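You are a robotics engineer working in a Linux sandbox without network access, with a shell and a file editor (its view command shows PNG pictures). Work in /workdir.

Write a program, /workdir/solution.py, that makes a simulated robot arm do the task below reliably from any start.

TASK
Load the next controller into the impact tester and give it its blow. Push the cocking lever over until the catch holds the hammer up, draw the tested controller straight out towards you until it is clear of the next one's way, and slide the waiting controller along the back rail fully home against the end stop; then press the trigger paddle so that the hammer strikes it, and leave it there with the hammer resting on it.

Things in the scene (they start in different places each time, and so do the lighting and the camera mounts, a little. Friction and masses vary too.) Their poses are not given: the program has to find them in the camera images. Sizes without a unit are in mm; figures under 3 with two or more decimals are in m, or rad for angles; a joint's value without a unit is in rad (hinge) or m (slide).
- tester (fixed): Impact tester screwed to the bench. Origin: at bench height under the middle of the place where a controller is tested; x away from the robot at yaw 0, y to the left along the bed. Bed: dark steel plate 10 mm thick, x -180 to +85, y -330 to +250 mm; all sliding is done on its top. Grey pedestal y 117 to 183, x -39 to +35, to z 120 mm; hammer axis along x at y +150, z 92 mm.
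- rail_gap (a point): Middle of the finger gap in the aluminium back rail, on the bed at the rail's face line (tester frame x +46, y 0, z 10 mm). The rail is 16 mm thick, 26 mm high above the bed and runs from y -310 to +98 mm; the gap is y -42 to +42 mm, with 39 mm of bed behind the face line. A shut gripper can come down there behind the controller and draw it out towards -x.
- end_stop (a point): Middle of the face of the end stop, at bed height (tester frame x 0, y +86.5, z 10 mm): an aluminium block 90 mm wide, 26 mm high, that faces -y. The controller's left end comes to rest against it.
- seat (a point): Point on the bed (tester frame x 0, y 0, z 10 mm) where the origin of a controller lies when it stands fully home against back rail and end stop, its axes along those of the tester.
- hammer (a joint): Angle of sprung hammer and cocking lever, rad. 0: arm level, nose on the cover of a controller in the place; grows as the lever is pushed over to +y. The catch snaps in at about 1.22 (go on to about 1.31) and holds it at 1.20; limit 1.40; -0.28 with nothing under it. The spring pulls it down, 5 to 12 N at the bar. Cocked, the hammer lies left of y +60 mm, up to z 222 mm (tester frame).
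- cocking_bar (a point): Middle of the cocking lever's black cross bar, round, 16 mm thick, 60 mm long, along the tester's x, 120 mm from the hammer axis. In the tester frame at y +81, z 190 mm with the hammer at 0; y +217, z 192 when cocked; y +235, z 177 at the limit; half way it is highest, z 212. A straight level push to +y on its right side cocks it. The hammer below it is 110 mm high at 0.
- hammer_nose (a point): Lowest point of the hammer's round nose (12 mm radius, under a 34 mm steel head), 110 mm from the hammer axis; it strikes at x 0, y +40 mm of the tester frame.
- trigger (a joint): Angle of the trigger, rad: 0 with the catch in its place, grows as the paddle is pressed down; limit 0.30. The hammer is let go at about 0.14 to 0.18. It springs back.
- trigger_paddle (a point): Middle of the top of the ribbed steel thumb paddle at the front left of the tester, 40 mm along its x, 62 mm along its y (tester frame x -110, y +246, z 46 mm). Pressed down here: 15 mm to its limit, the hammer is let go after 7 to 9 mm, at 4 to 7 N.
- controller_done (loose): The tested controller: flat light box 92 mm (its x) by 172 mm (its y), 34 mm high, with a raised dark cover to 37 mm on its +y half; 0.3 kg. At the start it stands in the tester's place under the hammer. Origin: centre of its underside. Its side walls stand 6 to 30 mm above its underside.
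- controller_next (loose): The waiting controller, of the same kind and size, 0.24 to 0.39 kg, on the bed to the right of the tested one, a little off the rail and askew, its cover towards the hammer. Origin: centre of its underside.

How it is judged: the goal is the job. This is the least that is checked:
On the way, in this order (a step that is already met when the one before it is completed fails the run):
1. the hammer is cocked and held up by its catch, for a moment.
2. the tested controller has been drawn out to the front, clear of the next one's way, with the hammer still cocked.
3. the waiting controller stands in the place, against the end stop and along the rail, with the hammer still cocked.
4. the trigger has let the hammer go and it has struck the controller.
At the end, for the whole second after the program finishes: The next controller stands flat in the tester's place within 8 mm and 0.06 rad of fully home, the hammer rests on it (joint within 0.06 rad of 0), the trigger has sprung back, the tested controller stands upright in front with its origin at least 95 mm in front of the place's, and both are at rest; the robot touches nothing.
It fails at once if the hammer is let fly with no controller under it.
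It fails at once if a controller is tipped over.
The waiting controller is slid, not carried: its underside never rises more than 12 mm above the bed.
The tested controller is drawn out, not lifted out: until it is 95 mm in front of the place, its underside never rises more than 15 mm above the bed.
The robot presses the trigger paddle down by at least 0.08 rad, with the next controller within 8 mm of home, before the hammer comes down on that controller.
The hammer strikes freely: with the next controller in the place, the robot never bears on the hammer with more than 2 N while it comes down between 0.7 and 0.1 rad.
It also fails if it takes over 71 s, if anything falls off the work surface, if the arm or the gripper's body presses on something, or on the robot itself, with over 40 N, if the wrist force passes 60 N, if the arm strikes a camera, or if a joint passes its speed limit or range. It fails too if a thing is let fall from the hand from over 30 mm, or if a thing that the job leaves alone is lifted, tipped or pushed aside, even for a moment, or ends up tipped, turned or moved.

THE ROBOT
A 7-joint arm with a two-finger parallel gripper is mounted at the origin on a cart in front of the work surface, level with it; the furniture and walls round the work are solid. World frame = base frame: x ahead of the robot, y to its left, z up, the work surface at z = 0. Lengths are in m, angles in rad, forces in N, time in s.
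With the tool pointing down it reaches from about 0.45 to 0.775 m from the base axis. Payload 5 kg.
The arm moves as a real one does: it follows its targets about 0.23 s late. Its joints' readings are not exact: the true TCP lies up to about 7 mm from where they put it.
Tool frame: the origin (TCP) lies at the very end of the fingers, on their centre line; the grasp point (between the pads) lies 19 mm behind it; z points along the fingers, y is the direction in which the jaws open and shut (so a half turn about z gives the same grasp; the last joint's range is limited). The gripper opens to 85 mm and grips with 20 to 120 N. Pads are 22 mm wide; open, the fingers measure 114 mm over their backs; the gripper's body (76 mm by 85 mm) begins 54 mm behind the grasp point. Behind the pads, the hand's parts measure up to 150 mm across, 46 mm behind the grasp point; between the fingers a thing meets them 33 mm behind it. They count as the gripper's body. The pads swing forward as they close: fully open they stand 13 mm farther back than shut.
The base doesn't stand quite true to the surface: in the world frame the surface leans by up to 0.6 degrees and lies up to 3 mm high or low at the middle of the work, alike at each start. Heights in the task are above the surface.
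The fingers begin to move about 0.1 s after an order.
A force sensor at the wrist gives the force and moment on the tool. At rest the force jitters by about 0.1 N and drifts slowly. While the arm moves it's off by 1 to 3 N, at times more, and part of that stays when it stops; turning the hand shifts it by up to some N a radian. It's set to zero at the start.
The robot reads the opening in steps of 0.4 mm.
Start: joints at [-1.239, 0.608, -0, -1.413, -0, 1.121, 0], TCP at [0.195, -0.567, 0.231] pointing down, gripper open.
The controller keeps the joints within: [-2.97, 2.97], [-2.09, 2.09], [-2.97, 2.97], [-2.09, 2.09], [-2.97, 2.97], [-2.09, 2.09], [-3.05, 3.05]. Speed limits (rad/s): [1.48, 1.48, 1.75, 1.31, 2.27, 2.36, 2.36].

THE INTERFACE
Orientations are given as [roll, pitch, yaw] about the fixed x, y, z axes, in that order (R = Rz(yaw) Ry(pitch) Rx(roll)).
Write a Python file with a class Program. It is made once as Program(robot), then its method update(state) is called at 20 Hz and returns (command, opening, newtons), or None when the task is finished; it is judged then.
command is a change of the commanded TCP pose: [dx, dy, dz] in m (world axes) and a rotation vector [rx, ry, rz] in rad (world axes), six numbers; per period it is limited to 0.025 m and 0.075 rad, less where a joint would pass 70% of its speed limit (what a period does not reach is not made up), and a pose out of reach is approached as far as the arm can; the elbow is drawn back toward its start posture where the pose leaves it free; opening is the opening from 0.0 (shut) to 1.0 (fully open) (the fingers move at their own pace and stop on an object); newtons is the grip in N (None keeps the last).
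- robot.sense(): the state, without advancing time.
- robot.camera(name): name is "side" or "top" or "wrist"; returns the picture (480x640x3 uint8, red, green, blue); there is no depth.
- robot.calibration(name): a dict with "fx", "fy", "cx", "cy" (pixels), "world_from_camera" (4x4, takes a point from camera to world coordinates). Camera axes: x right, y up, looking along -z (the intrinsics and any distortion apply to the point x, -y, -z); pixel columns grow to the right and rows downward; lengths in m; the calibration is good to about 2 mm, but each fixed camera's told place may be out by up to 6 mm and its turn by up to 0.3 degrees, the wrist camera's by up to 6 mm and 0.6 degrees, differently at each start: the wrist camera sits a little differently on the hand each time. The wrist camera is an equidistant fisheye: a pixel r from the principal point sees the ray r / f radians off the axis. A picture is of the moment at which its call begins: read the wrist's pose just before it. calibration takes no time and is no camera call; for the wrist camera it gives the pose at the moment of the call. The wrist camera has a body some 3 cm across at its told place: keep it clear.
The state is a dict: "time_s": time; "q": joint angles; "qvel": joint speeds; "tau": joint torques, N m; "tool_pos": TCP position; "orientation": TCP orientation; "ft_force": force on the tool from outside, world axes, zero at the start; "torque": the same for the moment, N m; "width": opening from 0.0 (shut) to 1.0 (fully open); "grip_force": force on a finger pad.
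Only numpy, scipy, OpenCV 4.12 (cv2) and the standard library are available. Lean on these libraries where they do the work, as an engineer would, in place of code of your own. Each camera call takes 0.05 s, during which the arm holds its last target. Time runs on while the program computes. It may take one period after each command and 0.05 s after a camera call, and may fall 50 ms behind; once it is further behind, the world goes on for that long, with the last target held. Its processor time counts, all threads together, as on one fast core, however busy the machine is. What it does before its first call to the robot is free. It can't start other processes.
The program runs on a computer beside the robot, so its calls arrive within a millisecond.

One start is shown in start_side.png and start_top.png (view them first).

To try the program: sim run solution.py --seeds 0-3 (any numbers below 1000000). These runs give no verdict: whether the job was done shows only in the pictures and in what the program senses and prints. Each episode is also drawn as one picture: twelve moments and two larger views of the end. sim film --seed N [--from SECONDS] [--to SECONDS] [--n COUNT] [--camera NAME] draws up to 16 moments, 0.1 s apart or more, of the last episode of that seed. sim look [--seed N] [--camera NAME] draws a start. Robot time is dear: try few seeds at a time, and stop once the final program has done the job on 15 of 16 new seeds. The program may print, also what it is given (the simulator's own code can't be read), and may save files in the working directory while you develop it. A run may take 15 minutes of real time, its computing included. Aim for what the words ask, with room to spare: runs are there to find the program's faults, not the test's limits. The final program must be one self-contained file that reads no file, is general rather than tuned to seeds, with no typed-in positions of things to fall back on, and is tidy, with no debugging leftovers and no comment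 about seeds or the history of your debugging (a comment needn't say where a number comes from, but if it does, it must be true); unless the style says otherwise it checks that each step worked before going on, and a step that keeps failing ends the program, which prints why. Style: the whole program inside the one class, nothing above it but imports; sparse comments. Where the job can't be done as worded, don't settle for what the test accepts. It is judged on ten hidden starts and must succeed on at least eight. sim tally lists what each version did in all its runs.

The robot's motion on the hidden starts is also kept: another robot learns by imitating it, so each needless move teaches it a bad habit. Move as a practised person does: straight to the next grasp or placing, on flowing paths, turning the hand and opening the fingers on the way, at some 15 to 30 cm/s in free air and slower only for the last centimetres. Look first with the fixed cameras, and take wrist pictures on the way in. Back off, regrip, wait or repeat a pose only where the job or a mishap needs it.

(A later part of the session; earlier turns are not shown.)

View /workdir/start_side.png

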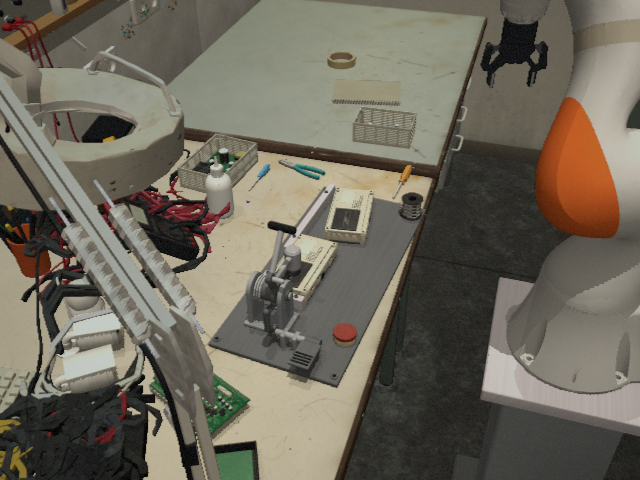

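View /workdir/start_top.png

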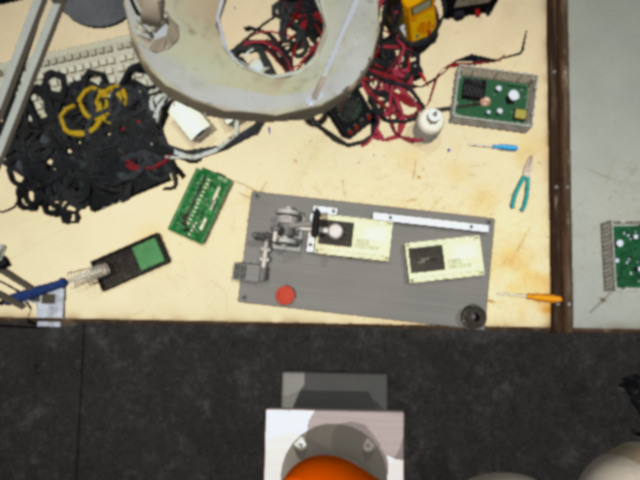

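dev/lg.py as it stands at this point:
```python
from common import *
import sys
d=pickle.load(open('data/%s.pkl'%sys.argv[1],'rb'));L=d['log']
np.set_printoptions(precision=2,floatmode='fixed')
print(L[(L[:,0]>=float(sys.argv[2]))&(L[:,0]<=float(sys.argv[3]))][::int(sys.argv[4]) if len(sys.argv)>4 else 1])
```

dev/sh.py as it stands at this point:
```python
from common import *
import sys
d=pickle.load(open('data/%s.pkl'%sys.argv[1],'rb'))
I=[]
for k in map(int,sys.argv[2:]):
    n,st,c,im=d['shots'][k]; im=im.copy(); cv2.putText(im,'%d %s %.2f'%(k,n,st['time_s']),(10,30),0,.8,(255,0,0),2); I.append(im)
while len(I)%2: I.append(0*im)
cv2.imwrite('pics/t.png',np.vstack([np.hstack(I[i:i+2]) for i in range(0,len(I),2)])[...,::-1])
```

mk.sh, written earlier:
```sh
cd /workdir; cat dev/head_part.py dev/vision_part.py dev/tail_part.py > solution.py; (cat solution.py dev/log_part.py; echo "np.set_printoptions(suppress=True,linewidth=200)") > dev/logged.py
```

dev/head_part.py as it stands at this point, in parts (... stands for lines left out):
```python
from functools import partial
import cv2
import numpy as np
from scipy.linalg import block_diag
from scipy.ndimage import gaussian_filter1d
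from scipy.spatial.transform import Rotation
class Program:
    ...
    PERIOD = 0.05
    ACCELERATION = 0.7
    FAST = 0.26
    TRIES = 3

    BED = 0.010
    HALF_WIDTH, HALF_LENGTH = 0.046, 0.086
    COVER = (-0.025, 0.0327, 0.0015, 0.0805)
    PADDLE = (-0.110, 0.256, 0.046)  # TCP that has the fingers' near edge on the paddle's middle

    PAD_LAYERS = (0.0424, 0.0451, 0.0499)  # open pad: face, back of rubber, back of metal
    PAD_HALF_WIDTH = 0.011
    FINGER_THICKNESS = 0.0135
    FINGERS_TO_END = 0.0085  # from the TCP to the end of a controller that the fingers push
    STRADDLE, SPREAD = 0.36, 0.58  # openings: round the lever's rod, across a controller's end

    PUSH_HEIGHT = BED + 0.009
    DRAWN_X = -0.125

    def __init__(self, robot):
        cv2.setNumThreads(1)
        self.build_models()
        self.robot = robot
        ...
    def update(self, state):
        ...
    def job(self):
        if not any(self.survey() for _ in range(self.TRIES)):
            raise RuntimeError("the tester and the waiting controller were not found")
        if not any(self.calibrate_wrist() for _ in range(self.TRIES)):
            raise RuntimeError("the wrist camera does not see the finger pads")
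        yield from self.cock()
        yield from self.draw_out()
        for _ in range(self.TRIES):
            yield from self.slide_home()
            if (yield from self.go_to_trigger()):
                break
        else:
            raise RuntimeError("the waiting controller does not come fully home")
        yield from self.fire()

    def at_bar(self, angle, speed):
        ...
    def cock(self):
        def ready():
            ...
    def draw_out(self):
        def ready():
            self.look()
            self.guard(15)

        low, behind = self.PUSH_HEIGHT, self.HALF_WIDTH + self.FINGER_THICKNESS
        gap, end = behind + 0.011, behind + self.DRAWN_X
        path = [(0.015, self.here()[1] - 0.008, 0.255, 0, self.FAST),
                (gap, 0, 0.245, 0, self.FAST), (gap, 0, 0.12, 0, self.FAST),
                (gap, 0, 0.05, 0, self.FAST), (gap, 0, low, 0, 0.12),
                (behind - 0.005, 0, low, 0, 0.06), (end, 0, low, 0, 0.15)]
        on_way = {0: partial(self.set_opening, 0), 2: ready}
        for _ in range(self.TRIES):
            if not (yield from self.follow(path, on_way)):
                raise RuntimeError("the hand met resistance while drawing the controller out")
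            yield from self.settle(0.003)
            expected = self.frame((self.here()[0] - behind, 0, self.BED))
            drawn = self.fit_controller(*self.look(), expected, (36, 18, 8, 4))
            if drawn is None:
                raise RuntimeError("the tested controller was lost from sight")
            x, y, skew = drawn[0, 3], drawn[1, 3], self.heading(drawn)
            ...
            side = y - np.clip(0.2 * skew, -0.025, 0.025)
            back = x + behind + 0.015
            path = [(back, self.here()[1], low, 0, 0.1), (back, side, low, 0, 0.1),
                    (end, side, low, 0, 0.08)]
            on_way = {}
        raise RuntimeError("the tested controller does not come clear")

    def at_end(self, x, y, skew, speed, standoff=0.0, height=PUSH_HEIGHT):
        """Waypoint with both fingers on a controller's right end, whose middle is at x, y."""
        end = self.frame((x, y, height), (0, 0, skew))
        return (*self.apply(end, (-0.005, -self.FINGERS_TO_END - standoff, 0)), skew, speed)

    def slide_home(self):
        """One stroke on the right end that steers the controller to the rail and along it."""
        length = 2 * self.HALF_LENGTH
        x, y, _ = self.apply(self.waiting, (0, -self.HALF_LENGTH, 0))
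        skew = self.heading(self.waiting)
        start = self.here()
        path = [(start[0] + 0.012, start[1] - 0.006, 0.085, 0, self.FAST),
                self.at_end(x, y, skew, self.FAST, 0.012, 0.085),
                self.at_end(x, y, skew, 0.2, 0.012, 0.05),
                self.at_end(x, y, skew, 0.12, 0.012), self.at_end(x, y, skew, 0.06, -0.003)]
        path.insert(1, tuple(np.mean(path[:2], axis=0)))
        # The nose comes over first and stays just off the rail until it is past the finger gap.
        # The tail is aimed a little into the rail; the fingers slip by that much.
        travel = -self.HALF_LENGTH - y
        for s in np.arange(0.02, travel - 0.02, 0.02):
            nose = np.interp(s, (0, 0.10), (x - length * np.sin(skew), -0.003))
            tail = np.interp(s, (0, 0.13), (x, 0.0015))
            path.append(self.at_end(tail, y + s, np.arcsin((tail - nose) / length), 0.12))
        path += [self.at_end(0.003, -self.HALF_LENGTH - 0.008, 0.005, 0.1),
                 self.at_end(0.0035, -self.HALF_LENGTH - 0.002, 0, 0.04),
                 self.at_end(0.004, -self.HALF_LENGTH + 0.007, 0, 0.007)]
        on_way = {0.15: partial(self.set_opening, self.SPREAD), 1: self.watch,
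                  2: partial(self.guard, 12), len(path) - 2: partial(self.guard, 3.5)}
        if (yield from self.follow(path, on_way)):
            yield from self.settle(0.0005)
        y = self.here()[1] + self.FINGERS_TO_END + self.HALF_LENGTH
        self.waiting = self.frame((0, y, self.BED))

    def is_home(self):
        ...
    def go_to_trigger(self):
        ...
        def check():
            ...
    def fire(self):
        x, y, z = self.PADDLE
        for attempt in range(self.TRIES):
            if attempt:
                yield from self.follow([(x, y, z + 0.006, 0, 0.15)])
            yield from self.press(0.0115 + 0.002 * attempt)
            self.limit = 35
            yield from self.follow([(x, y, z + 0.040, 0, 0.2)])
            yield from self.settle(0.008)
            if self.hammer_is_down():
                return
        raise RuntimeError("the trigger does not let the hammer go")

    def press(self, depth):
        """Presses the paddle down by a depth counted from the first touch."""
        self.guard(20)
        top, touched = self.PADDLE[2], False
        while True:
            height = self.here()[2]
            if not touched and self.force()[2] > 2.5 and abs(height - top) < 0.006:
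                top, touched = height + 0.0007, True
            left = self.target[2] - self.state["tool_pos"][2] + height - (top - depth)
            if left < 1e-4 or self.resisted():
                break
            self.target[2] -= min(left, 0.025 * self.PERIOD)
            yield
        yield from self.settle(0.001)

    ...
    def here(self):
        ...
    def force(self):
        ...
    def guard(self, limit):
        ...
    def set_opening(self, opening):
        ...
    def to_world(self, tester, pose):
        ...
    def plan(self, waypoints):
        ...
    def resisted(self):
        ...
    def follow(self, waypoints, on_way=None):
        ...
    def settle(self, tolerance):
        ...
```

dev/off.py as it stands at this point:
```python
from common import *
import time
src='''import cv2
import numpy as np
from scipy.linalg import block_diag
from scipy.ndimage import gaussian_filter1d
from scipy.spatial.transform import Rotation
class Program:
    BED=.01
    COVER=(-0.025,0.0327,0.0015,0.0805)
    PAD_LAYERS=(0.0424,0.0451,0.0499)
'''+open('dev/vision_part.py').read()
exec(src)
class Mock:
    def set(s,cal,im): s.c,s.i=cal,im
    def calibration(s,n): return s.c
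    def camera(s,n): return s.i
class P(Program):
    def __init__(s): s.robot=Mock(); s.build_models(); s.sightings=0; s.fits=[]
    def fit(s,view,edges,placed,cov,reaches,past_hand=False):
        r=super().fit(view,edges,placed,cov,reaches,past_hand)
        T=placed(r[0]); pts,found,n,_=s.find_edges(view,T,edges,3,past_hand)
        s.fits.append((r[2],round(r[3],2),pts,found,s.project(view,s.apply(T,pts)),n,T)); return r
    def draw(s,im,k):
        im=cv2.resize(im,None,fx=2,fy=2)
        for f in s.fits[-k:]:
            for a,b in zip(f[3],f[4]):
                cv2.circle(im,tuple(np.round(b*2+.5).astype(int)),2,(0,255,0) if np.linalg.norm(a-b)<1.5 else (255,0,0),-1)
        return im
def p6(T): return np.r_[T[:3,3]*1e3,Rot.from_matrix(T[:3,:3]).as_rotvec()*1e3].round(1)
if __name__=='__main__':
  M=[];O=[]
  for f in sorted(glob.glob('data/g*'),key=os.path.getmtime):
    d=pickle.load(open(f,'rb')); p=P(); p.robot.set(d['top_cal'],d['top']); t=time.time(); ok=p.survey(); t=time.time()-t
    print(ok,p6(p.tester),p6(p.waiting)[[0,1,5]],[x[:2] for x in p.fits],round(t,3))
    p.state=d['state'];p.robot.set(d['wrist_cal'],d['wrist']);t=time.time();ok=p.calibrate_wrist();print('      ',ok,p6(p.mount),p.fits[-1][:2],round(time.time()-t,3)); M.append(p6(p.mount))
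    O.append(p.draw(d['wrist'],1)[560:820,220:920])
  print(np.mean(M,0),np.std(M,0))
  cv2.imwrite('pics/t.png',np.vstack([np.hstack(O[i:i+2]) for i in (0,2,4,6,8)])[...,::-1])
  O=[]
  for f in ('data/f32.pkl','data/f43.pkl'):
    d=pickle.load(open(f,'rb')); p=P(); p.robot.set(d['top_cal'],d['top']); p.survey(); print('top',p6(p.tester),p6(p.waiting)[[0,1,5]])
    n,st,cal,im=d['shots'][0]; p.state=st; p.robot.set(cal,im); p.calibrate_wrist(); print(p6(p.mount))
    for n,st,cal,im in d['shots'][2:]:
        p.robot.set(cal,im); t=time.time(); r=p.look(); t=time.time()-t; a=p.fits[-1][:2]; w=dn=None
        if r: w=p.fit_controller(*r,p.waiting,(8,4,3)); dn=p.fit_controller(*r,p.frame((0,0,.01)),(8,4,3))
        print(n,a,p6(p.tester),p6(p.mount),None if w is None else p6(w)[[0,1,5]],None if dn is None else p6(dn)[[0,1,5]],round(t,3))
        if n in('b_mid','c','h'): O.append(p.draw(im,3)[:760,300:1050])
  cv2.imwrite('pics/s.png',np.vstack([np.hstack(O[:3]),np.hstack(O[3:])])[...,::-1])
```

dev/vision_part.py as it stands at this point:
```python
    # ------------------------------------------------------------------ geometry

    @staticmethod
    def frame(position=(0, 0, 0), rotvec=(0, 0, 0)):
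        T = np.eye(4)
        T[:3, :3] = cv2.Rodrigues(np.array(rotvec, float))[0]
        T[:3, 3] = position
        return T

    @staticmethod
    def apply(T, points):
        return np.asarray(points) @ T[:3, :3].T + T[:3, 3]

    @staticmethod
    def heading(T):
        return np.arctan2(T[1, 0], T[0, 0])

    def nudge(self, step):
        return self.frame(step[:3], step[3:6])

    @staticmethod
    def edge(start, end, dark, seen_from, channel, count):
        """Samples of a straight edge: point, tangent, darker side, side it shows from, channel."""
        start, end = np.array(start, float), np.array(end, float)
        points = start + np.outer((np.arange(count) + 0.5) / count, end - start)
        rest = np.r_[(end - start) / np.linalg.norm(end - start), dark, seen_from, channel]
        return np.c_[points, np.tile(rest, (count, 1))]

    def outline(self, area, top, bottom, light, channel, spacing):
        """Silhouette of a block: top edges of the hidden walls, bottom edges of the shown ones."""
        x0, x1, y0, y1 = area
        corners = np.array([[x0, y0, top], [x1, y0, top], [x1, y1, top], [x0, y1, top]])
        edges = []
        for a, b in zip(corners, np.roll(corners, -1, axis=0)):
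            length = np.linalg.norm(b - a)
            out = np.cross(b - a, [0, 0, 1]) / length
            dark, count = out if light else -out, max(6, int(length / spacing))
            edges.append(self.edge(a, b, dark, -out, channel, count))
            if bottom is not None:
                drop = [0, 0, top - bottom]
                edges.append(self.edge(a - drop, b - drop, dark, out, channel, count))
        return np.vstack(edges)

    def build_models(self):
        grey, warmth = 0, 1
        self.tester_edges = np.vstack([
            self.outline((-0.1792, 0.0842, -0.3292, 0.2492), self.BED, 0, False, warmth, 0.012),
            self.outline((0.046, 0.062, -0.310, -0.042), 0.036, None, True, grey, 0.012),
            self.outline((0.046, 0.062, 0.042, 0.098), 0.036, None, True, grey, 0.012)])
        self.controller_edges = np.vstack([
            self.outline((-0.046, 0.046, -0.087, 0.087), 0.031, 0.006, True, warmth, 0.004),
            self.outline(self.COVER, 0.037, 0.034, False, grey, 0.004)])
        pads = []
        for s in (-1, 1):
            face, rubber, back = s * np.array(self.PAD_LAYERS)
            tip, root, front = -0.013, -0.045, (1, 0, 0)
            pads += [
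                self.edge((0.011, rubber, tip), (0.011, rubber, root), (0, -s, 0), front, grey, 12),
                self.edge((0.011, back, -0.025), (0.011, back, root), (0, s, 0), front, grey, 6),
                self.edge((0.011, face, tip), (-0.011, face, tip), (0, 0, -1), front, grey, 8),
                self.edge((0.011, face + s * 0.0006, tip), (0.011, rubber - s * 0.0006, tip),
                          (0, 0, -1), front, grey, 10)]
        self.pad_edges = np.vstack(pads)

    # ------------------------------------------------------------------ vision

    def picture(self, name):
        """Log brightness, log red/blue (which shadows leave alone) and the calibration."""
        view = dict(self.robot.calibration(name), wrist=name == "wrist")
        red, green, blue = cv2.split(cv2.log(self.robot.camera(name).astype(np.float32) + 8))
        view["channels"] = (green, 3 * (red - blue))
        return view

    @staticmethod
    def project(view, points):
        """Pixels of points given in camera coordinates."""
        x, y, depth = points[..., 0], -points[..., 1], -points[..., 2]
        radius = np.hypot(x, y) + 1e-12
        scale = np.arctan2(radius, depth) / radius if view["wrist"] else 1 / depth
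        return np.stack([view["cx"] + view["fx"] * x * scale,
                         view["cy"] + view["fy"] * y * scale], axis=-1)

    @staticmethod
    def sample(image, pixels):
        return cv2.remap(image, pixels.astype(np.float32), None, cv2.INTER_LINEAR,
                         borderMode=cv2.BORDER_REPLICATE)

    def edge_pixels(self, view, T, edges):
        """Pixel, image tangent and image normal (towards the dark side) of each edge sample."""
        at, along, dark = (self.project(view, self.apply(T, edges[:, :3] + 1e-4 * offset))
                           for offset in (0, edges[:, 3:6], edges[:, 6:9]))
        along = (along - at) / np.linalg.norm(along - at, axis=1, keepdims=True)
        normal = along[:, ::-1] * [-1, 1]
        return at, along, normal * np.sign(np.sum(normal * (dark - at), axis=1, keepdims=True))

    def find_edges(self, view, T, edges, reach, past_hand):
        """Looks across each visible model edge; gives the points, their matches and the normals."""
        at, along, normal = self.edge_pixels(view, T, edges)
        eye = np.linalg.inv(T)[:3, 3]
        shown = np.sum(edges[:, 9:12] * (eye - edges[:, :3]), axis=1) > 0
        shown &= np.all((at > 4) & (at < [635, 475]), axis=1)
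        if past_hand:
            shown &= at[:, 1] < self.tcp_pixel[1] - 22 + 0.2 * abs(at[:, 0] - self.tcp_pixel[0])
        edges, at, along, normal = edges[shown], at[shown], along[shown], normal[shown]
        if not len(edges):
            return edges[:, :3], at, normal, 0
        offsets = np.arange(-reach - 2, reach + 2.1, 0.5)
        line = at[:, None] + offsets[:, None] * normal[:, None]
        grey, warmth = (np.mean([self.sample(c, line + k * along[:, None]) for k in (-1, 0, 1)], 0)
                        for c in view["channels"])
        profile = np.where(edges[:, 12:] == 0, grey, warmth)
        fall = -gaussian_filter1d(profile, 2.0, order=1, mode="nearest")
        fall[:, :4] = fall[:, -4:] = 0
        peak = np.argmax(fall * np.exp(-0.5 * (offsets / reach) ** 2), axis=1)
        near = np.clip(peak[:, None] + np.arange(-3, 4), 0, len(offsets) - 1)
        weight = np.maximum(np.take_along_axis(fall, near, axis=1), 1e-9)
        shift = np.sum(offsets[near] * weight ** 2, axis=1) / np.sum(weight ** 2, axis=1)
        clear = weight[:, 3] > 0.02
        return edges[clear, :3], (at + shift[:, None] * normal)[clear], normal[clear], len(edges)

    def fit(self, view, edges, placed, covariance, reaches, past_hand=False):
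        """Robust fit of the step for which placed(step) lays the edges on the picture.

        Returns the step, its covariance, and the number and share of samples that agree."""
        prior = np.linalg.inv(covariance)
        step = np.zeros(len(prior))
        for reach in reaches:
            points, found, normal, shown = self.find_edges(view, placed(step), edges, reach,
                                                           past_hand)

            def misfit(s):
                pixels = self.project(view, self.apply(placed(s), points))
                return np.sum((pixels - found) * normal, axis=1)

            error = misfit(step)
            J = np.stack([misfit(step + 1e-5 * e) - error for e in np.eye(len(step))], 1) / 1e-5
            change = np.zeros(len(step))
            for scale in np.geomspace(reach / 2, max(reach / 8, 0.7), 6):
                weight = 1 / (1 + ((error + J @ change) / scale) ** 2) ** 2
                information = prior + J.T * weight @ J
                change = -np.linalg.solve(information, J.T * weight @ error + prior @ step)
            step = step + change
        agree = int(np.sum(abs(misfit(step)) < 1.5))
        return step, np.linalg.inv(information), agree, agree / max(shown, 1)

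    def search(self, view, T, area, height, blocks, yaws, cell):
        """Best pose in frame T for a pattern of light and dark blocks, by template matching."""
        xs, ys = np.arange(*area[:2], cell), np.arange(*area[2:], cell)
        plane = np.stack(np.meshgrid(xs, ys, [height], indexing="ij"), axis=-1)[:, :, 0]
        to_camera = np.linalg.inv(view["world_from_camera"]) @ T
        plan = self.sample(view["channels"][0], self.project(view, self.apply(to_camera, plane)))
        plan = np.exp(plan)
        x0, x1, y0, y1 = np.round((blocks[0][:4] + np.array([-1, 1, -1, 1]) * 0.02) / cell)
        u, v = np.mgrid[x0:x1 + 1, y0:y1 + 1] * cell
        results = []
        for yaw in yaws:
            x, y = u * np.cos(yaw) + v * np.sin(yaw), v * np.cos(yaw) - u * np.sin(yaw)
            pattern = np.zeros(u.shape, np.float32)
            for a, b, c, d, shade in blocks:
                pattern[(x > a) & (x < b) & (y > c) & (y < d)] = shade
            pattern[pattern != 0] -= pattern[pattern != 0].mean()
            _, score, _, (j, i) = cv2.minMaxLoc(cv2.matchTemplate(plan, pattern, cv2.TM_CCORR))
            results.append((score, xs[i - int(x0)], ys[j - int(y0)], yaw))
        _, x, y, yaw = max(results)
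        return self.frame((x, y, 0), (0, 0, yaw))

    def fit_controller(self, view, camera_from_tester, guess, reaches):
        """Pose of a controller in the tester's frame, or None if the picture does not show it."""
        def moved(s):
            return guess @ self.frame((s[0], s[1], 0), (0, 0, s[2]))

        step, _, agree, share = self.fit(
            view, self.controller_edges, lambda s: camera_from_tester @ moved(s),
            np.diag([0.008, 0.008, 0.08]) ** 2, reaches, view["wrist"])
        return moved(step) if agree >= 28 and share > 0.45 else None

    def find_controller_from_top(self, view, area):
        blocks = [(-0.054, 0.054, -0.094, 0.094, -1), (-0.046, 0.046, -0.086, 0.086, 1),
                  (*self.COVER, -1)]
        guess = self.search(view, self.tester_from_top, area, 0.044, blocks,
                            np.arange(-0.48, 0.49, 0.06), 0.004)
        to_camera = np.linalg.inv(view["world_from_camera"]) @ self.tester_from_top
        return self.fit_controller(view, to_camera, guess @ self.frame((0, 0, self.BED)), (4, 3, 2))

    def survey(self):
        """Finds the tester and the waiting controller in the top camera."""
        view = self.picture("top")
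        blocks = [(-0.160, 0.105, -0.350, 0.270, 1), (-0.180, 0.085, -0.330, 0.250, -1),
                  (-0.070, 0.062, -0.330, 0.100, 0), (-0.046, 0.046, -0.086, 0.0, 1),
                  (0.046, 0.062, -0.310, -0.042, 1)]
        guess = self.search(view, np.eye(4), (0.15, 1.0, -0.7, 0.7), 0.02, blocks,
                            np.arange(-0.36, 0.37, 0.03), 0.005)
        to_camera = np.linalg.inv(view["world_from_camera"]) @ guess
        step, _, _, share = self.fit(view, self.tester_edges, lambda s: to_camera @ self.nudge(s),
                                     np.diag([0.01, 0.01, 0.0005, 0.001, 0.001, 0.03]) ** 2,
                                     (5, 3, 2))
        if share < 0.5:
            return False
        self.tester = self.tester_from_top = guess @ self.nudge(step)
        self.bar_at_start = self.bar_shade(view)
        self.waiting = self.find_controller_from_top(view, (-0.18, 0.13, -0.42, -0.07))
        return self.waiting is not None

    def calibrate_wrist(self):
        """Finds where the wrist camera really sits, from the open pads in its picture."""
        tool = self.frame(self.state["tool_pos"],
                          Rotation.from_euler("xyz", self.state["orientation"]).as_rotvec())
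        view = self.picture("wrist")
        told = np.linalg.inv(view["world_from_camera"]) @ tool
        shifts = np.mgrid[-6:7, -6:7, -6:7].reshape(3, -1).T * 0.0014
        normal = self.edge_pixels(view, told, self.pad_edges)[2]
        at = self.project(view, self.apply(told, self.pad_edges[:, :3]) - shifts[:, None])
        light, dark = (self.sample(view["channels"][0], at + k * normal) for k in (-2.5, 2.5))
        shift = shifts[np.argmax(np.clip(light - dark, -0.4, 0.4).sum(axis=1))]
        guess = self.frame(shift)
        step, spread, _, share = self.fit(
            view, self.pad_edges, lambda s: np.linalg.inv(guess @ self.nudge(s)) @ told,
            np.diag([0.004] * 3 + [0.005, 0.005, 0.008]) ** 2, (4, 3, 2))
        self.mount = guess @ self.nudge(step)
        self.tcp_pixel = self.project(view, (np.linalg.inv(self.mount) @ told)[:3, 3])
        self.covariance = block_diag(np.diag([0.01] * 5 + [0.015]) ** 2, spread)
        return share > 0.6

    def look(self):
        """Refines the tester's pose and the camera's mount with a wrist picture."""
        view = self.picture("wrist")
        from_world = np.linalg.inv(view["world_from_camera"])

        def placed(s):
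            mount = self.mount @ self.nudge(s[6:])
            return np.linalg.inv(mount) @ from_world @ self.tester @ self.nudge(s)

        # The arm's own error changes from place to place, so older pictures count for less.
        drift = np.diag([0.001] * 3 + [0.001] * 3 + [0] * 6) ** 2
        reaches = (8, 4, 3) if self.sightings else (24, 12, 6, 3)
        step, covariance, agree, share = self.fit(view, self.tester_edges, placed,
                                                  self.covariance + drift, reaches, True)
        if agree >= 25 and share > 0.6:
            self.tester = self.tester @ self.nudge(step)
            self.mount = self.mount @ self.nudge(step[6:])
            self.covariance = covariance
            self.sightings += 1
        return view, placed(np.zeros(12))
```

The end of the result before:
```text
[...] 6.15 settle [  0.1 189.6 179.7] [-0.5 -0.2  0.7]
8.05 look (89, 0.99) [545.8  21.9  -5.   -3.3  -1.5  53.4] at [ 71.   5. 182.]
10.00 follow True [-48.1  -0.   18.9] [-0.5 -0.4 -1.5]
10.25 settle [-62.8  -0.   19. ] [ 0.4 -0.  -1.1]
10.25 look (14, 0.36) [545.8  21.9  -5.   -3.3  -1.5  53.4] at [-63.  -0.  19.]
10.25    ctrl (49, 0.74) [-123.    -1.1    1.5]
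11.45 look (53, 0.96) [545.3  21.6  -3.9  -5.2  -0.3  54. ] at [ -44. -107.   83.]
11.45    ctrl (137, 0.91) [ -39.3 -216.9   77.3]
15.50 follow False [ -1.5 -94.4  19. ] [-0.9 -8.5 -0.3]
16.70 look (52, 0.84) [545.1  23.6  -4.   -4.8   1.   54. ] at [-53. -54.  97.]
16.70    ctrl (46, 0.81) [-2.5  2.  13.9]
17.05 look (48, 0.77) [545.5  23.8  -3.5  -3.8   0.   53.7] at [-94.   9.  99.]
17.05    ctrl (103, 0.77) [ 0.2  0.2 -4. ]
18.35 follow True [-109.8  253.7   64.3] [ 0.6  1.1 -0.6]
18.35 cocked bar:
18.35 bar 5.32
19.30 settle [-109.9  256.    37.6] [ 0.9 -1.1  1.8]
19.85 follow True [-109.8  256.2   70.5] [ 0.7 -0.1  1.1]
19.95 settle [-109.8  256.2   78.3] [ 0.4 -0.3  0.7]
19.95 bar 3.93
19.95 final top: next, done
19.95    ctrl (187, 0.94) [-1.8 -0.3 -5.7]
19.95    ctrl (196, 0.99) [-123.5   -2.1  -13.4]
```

```bash
cd /workdir; python3 dev/lg.py r5755 18.1 19.4; python3 dev/lg.py r5240 18.5 19.3;python3 dev/lg.py r5755 12.5 15.6 2;  python3 dev/sh.py r5755 0 6 7 -5 -2 -1
```

View /workdir/pics/t.png

View /workdir/pics/film_19_6.png

```text
[[  18.10 -109.61  252.66   68.64 -110.00  256.00   52.00    1.26    0.08   -0.33    0.00    0.00    0.28]
 [  18.15 -109.75  253.77   64.23 -110.01  256.00   50.75    0.00    0.00    0.00    0.00    0.00    0.23]
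 [  18.25 -109.92  255.01   58.00 -110.02  256.01   49.50   -0.62   -0.22    0.13    0.00    0.00    0.13]
 [  18.30 -109.95  255.34   55.98 -110.03  256.01   48.25   -0.33   -0.09    0.93    0.00    0.00    0.10]
 [  18.35 -109.97  255.57   54.31 -110.03  256.01   47.00   -0.52   -0.08    1.20    0.00    0.00    0.09]
 [  18.40 -109.97  255.73   52.84 -110.04  256.02   45.75   -0.15   -0.01    1.24    0.00    0.00    0.08]
 [  18.45 -109.98  255.84   51.46 -110.05  256.02   44.50   -0.44   -0.05    1.09    0.00    0.00    0.08]
 [  18.50 -109.99  255.90   50.12 -110.06  256.02   43.25   -0.65   -0.04    1.51    0.00    0.00    0.07]
 [  18.55 -109.99  255.94   48.82 -110.07  256.03   42.00   -0.10    0.07    0.84    0.00    0.00    0.07]
 [  18.60 -109.94  255.96   47.66 -110.08  256.03   40.75   -2.76   -0.45   14.78    0.00   -0.00    0.06]
 [  18.65 -109.93  256.07   46.49 -110.09  256.03   39.50   -2.91    0.24   15.23    0.00   -0.00    0.07]
 [  18.70 -109.93  256.16   45.27 -110.10  256.04   38.25   -2.89    1.10   14.67    0.00    0.00    0.07]
 [  18.75 -109.92  256.23   44.02 -110.10  256.04   37.00   -2.59    2.08   13.37    0.00    0.00    0.07]
 [  18.80 -109.94  256.21   42.67 -110.10  256.04   36.86   -0.67    0.43    1.09    0.00    0.00    0.08]
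 [  18.85 -110.02  256.08   41.31 -110.10  256.04   36.86   -0.73    0.05    1.32    0.00    0.00    0.07]
 [  18.90 -110.04  256.04   40.11 -110.10  256.04   36.86   -0.41    0.01    2.34    0.00    0.00    0.06]
 [  18.95 -110.04  256.05   39.17 -110.10  256.04   36.86   -0.41    0.24    2.37    0.00    0.00    0.05]
 [  19.00 -110.05  256.03   38.46 -110.10  256.04   36.86   -0.51   -0.33    2.26    0.00   -0.00    0.03]
 [  19.05 -110.04  256.03   37.96 -110.10  256.04   36.86   -0.22    0.03    2.06    0.00   -0.00    0.03]
 [  19.10 -110.04  256.02   37.61 -110.10  256.04   37.81   -0.06   -0.45    2.32    0.00   -0.00    0.02]
 [  19.15 -110.04  256.02   37.38 -110.10  256.04   40.39   -0.27   -0.32    2.39    0.00   -0.00    0.01]
 [  19.20 -110.06  256.02   37.29 -110.09  256.03   44.76    0.13   -0.43    2.23    0.00   -0.00    0.01]
 [  19.25 -110.07  255.98   37.56 -110.08  256.03   50.88   -0.06   -0.23    1.73    0.00   -0.00    0.03]
 [  19.30 -110.08  255.99   38.49 -110.06  256.02   58.76    0.24    0.11    1.47    0.00   -0.00    0.08]
 [  19.35 -110.08  256.00   40.39 -110.04  256.02   67.52    0.22   -0.22    1.12    0.00   -0.00    0.14]
 [  19.40 -110.07  255.99   43.47 -110.02  256.01   74.69   -0.17   -0.75    0.68    0.00   -0.00    0.21]]
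[[  18.50 -109.94  255.33   56.03 -110.00  256.01   48.25    0.45   -0.26    0.12    0.00    0.00    0.10]
 [  18.55 -109.97  255.55   54.34 -110.00  256.02   47.00    0.67   -0.53    0.42    0.00    0.00    0.09]
 [  18.60 -109.95  255.73   52.86 -110.00  256.02   45.75    0.67   -0.35    0.25    0.00    0.00    0.08]
 [  18.65 -109.98  255.82   51.46 -110.00  256.03   44.50    0.71   -0.63    0.10    0.00    0.00    0.08]
 [  18.70 -109.97  255.90   50.14 -110.00  256.03   43.25    0.77   -0.43    0.05    0.00    0.00    0.08]
 [  18.75 -109.97  255.94   48.83 -110.00  256.04   42.00    0.41   -0.47    0.17    0.00    0.00    0.07]
 [  18.80 -109.91  255.98   47.66 -110.00  256.04   40.75   -2.03   -1.04   13.90    0.00   -0.00    0.06]
 [  18.85 -109.91  256.10   46.49 -110.00  256.05   39.50   -2.30   -0.01   14.06    0.00    0.00    0.07]
 [  18.90 -109.90  256.19   45.27 -110.00  256.05   38.25   -2.19    0.90   13.38    0.00    0.00    0.07]
 [  18.95 -109.89  256.26   44.01 -110.00  256.06   37.00   -2.34    1.63   12.55    0.00    0.00    0.07]
 [  19.00 -109.91  256.33   42.70 -110.00  256.06   36.85   -0.26   -0.03    2.45    0.00    0.00    0.08]
 [  19.05 -109.96  256.12   41.32 -110.00  256.06   36.85    0.09   -0.57    1.52    0.00    0.00    0.07]
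 [  19.10 -109.95  256.07   40.13 -110.00  256.06   36.85    0.21   -0.47    1.83    0.00    0.00    0.06]
 [  19.15 -109.96  256.06   39.17 -110.00  256.06   36.85    0.70   -0.51    1.22    0.00   -0.00    0.05]
 [  19.20 -109.95  256.06   38.46 -110.00  256.06   36.85    0.58   -0.92    1.23    0.00   -0.00    0.03]
 [  19.25 -109.95  256.03   37.95 -110.00  256.06   36.85    0.82   -0.76    1.53    0.00   -0.00    0.02]
 [  19.30 -109.95  256.03   37.60 -110.00  256.06   37.80    0.94   -1.06    1.77    0.00   -0.00    0.01]]
[[  12.50    0.71 -328.41   51.23    0.37 -328.66   21.80    0.01    1.46    0.35    0.58    0.26    0.27]
 [  12.60    0.73 -329.07   39.47   -0.93 -323.71   19.07   -0.00    0.48   -0.17    0.58    0.26    0.24]
 [  12.70    0.31 -328.23   30.01   -2.25 -317.86   19.00   -0.77    1.04   -0.48    0.58    0.26    0.18]
 [  12.80   -0.53 -325.22   24.22   -2.94 -310.92   19.00   -0.93    1.19   -0.34    0.58    0.26    0.18]
 [  12.90   -1.45 -320.68   21.36   -2.76 -299.31   19.00   -0.62    1.26   -0.23    0.58    0.26    0.22]
 [  13.00   -2.09 -314.23   20.06   -2.78 -287.31   19.00   -0.64   -0.52    0.73    0.58    0.25    0.34]
 [  13.10   -2.32 -305.16   19.48   -2.93 -275.31   19.00   -0.21   -0.16    1.20    0.58    0.23    0.44]
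 [  13.20   -2.44 -294.54   19.20   -3.07 -263.32   19.00   -0.12    0.79    0.66    0.58    0.20    0.49]
 [  13.30   -2.53 -283.16   19.10   -3.21 -251.32   19.00   -0.06   -0.27    0.45    0.58    0.18    0.52]
 [  13.40   -2.65 -271.42   19.04   -3.34 -239.32   19.00    0.07    0.11    0.46    0.58    0.15    0.52]
 [  13.50   -2.76 -259.56   19.03   -3.47 -227.32   19.00    0.33   -1.74    0.50    0.58    0.12    0.52]
 [  13.60   -2.88 -247.66   19.03   -3.52 -215.32   19.00    0.41   -0.02    0.89    0.58    0.09    0.52]
 [  13.70   -3.01 -235.69   19.03   -3.44 -203.32   19.00    0.23   -0.79    1.02    0.58    0.07    0.49]
 [  13.80   -3.07 -223.70   19.04   -3.35 -191.32   19.00    0.88   -0.95    1.88    0.58    0.05    0.43]
 [  13.90   -3.06 -211.73   19.05   -3.29 -179.32   19.00    0.39   -1.05    2.01    0.58    0.04    0.38]
 [  14.00   -3.02 -199.76   19.05   -3.28 -167.32   19.00    0.04   -0.57    1.01    0.58    0.03    0.35]
 [  14.10   -2.99 -187.79   19.06   -3.28 -155.32   19.00   -0.04   -1.01    2.16    0.58    0.03    0.33]
 [  14.20   -2.96 -175.77   19.06   -3.28 -143.32   19.00    0.51   -0.73    2.54    0.58    0.03    0.33]
 [  14.30   -3.02 -163.77   19.03   -3.28 -131.32   19.00   -0.21   -0.43    1.31    0.58    0.03    0.32]
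 [  14.40   -3.03 -151.71   19.01   -3.19 -119.37   19.00   -0.59   -0.20    0.68    0.58    0.03    0.32]
 [  14.50   -3.01 -139.69   19.00   -2.56 -109.28   19.00    0.77    0.12    0.23    0.58    0.03    0.32]
 [  14.60   -2.90 -128.01   18.99   -1.95 -102.26   19.00   -0.08    0.24    0.08    0.58    0.02    0.32]
 [  14.70   -2.58 -117.42   18.99   -1.64  -98.27   19.00    0.57    0.16    0.48    0.58    0.02    0.30]
 [  14.80   -2.19 -109.08   18.98   -1.45  -95.43   19.00    0.00    0.00    0.00    0.58    0.01    0.22]
 [  14.90   -1.88 -103.02   18.98   -1.40  -94.74   19.00   -0.39    0.16    0.30    0.58    0.01    0.16]
 [  15.00   -1.67  -99.01   18.99   -1.36  -94.04   19.00   -0.31   -0.50    0.16    0.58    0.00    0.10]
 [  15.10   -1.55  -96.62   18.98   -1.32  -93.34   19.00    0.00   -0.30    0.16    0.58    0.00    0.06]
 [  15.20   -1.50  -95.18   18.98   -1.29  -92.64   19.00    0.22   -0.31    0.16    0.58    0.00    0.04]
 [  15.30   -1.47  -94.64   18.99   -1.59  -97.68   19.24   -0.94   -9.97   -0.14    0.58    0.00    0.03]
 [  15.40   -1.54  -95.05   19.01   -1.52 -104.17   20.99   -0.02   -2.16   -0.35    0.58   -0.00    0.04]
 [  15.50   -1.49  -96.87   19.35   -1.76 -108.48   26.28    0.98    0.71   -0.19    0.58    0.00    0.09]
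 [  15.60   -1.54 -101.06   20.87   -2.54 -108.64   37.72    1.03    0.39   -1.07    0.58    0.00    0.13]]
```

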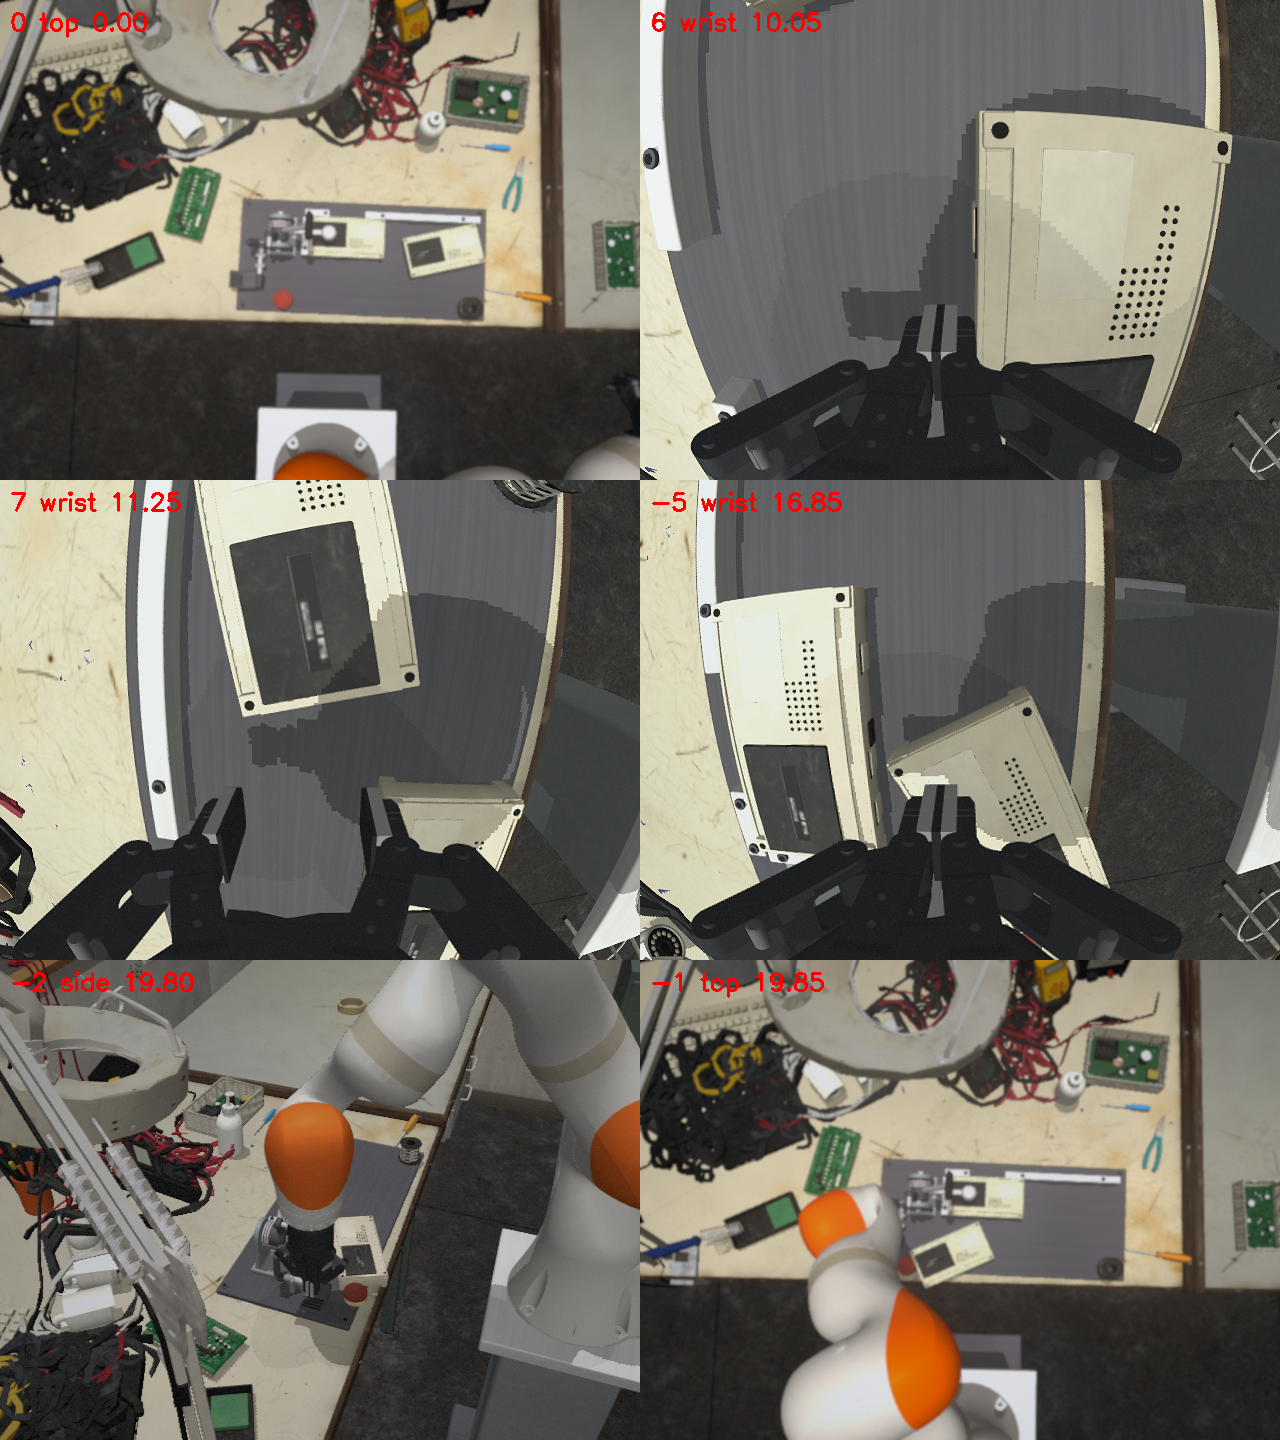

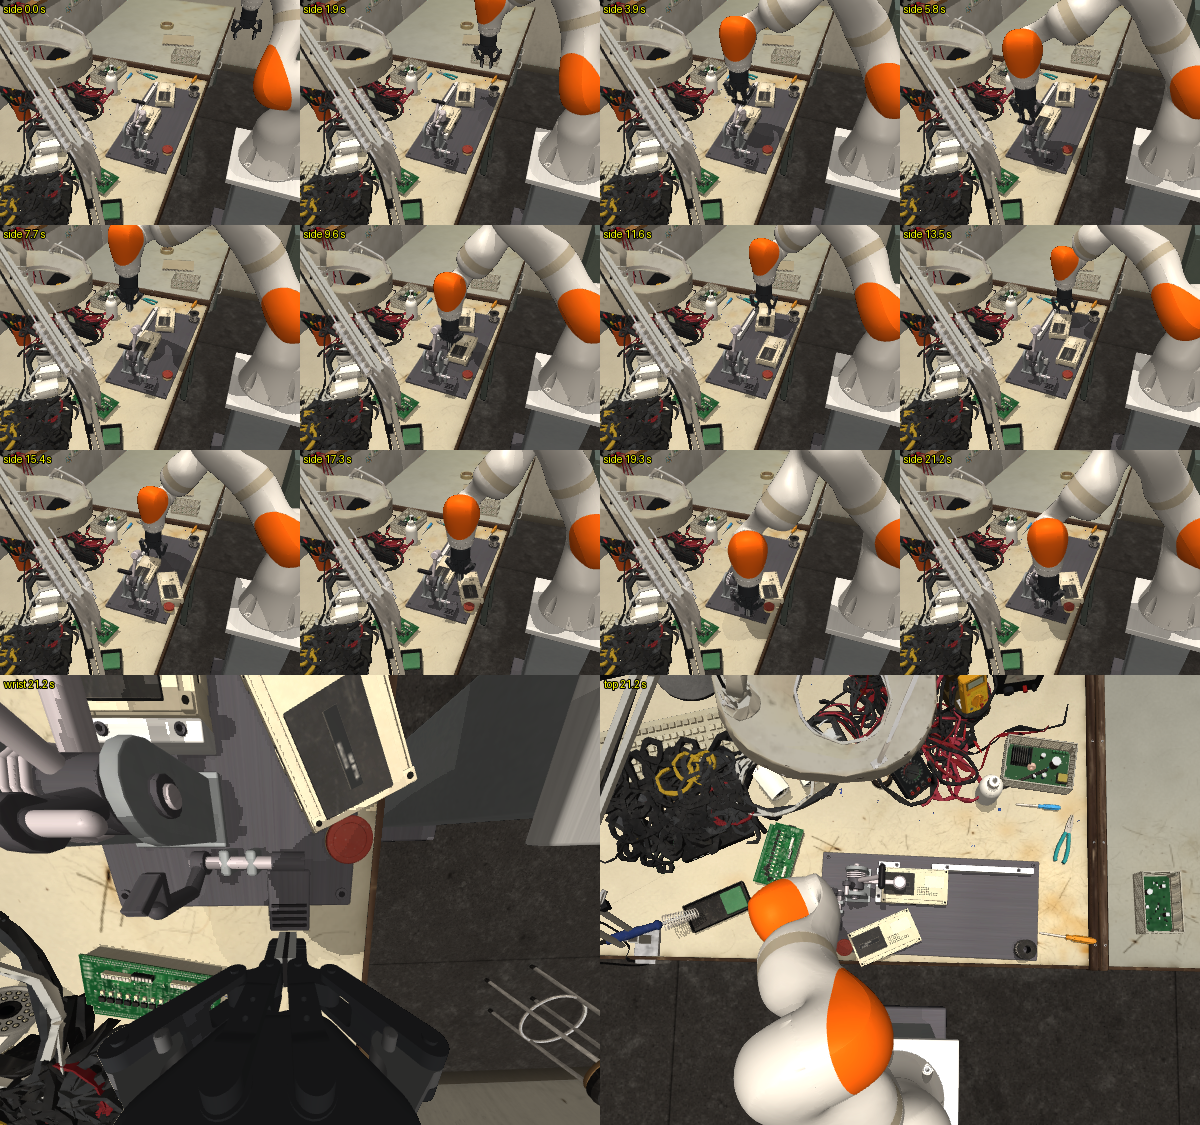

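```bash
cd /workdir; python3 - <<'E'
p='dev/head_part.py';s=open(p).read()
def rep(a,b,n=1):
    global s
    assert s.count(a)>=1,a
    s=s.replace(a,b)
rep("(-0.110, 0.256, 0.046)  # TCP that has the fingers' near edge on the paddle's middle","(-0.110, 0.261, 0.046)  # beyond the middle: the fingers bear with their near edge")
rep("BED + 0.009","BED + 0.011")
rep("self.press(0.0115 +","self.press(0.0105 +")
rep("self.guard(20)","self.guard(28)")
rep("        yield from self.draw_out()\n","        yield from self.draw_out()\n        yield from self.square_up()\n")
a=s.index("    def at_end(");b=s.index("        path += [self.at_end(0.003, -self")
s=s[:a]+'''    def square_up(self):
        """Pushes the waiting controller over to the rail, so that it will pass the drawn one."""
        low, reach = self.PUSH_HEIGHT, self.HALF_WIDTH + self.FINGER_THICKNESS
        away = 0.008
        for _ in range(self.TRIES):
            x, y, skew = self.flat(self.waiting)
            # The more it has to turn for the way it has to go, the nearer its nose it is pushed.
            lever = np.clip(0.008 * skew / max(-x, 0.005), -0.015, 0.060)
            side, y_push, _ = self.apply(self.waiting, (-reach, lever, 0))
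            out = side - 0.012 - self.PAD_HALF_WIDTH * abs(skew)
            start = self.here()
            path = [(start[0] + away, start[1] - 0.004, 0.08, 0, self.FAST),
                    (out, y_push, 0.08, 0, self.FAST), (out, y_push, low, 0, 0.15),
                    (-reach - 0.003, y_push, low, 0, 0.07)]
            yield from self.follow(path, {1: partial(self.guard, 12)})
            yield from self.settle(0.002)
            expected = self.frame((self.here()[0] + reach, y, self.BED), (0, 0, 0.01))
            self.waiting = self.fit_controller(*self.look(), expected, (36, 18, 8, 4))
            if self.waiting is None:
                raise RuntimeError("the waiting controller was lost from sight")
            x, _, skew = self.flat(self.waiting)
            if x - self.HALF_LENGTH * abs(skew) > -0.018:
                return
            away = -0.008
        raise RuntimeError("the waiting controller does not come over to the rail")

    def at_end(self, x, y, skew, speed, standoff=0.0, height=PUSH_HEIGHT):
        """Waypoint with both fingers on a controller's right end, whose middle is at x, y."""
        end = self.frame((x, y, height), (0, 0, skew))
        return (*self.apply(end, (-0.005, -self.FINGERS_TO_END - standoff, 0)), skew, speed)

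    def slide_home(self):
        """Pushes the right end, with a finger on either side of its middle, until it is stopped."""
        length = 2 * self.HALF_LENGTH
        x, y, _ = self.apply(self.waiting, (0, -self.HALF_LENGTH, 0))
        skew = self.heading(self.waiting)
        start = self.here()
        self.limit = 24
        path = [(start[0] - 0.008, start[1] - 0.004, 0.08, 0, self.FAST),
                self.at_end(x, y, skew, self.FAST, 0.014, 0.08),
                self.at_end(x, y, skew, 0.15, 0.014), self.at_end(x, y, skew, 0.06, -0.003)]
        # The nose stays just off the rail, lest it catch in the finger gap.
        # The tail is aimed a little into the rail; the fingers slip by that much.
        for s in np.arange(0.02, -self.HALF_LENGTH - y - 0.02, 0.02):
            nose = np.interp(s, (0, 0.08), (x - length * np.sin(skew), -0.003))
            tail = np.interp(s, (0, 0.08), (x, 0.0015))
            path.append(self.at_end(tail, y + s, np.arcsin((tail - nose) / length), 0.14))
'''+s[b:]
rep('''{0.15: partial(self.set_opening, self.SPREAD), 1: self.watch,
                  2: partial(self.guard, 12), len''','''{0.2: partial(self.set_opening, self.SPREAD), 1: partial(self.guard, 12),
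                  len''')
rep("x, y, skew = drawn[0, 3], drawn[1, 3], self.heading(drawn)","x, y, skew = self.flat(drawn)")
open(p,'w').write(s)
p='dev/vision_part.py';s=open(p).read()
rep("    def nudge(","    def flat(self, T):\n        return T[0, 3], T[1, 3], self.heading(T)\n\n    def nudge(")
open(p,'w').write(s)
E
cat > dev/run.sh <<'E'
cd /workdir; sim run ${2:-dev/logged.py} --seeds $1 > /tmp/o; grep -v drawn /tmp/o; for r in $(grep -oE "r[0-9]{4}" /tmp/o); do echo == $r; tail -n +${3:-13} data/$r.txt; done
E
sh dev/mk.sh; sh dev/run.sh 6; sh dev/run.sh 9
```

```text
seed 6: ran (22.9 s)
  peaks (forces smoothed over 0.04 s; joint_speed as a share of its limit): {'wrist_N': 12.41, 'joint_speed': 0.53}
  printed:
    r5755
1 run
== r5755
7.85 look (87, 0.98) [551.1 -42.7  -3.6  -3.2  -7.4 -30.2] at [ 70.   3. 183.]
9.80 follow True [-49.9  -0.1  20.9] [ 0.2  0.1 -0.4]
10.05 settle [-63.1  -0.   21. ] [ 0.5  0.3 -1.7]
10.05 look (14, 0.34) [551.1 -42.7  -3.6  -3.2  -7.4 -30.2] at [-63.  -0.  21.]
10.05    ctrl (34, 0.51) [-123.    -0.7   -1. ]
12.45 follow True [ -73.3 -182.7   21.3] [-0.8  0.7  0.6]
12.70 settle [ -64.3 -182.7   21. ] [-1.   0.6  0.6]
12.70 look (22, 0.56) [551.1 -42.7  -3.6  -3.2  -7.4 -30.2] at [ -64. -183.   21.]
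12.70    ctrl (73, 0.68) [  -3.1 -233.7   21.1]
17.05 follow False [ -1.5 -94.7  21. ] [ -1.5 -11.   -0.5]
18.25 look (51, 0.84) [550.6 -42.2  -3.2  -3.1  -6.5 -30.2] at [-54. -52.  96.]
18.25    ctrl (40, 0.69) [-0.2  2.8  0.5]
18.60 look (45, 0.75) [550.8 -42.1  -2.9  -2.5  -7.4 -30.4] at [-94.  11.  99.]
18.60    ctrl (116, 0.87) [ 0.2  1.3 -3.1]
19.90 follow True [-109.7  258.5   65.6] [ 0.3  0.8 -1.2]
19.90 cocked bar:
19.90 bar 5.2
20.80 settle [-110.1  261.    38.7] [ 0.2 -0.4  2.1]
21.35 follow True [-109.8  261.1   71.1] [-0.1  0.3  1.5]
21.45 settle [-109.8  261.1   78.6] [-0.1  0.   1.7]
21.45 bar 4.25
21.45 final top: next, done
21.45    ctrl (177, 0.89) [-1.1  0.1 -3.5]
21.45    ctrl (198, 1.0) [-124.5   -0.8   -0.1]
seed 9: ran (22.75 s)
  peaks (forces smoothed over 0.04 s; joint_speed as a share of its limit): {'wrist_N': 12.26, 'joint_speed': 0.55}
  printed:
    r0529
1 run
== r0529
7.90 look (87, 0.97) [559.1 -49.4  -4.6  -8.4  -5.   51.4] at [ 71.   4. 183.]
9.85 follow True [-50.   -0.1  20.9] [-0.4 -0.8 -0.4]
10.10 settle [-63.1  -0.   21. ] [-0.3 -0.3 -0.8]
10.10 look (15, 0.33) [559.1 -49.4  -4.6  -8.4  -5.   51.4] at [-63.  -0.  21.]
10.10    ctrl (34, 0.52) [-123.1    0.7   -1.7]
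12.70 follow True [ -71.4 -215.8   21.1] [0.  1.3 0.1]
12.95 settle [ -63.9 -215.7   21. ] [-0.7  1.5  0.3]
12.95 look (41, 0.72) [559.3 -48.5  -1.9 -12.7  -6.   52.3] at [ -64. -217.   17.]
12.95    ctrl (41, 0.62) [  -4.8 -217.9    2.1]
17.00 follow False [ -1.5 -94.8  21. ] [-0.9 -8.4 -0.5]
18.20 look (51, 0.84) [558.  -48.3  -3.9 -15.   -5.3  52.8] at [-53. -52.  99.]
18.20    ctrl (45, 0.76) [ 0.3  2.5 -6.6]
18.55 look (43, 0.73) [558.6 -47.9  -3.  -14.1  -6.   52.3] at [-94.  11. 100.]
18.55    ctrl (106, 0.79) [ 0.3  0.3 -3.9]
19.85 follow True [-109.7  258.5   65.4] [ 0.5  1.2 -0.5]
19.85 cocked bar:
19.85 bar 5.22
20.65 settle [-110.   261.1   41.3] [ 0.5 -1.   1.6]
21.20 follow True [-109.8  261.2   72.7] [ 0.2 -0.7  0.9]
21.30 settle [-109.8  261.1   79.5] [ 0.1 -0.7  1. ]
21.30 bar 4.02
21.30 final top: next, done
21.30    ctrl (178, 0.9) [-2.3  0.2 -4.6]
21.30    ctrl (184, 0.93) [-123.2    1.4   -1.5]
```

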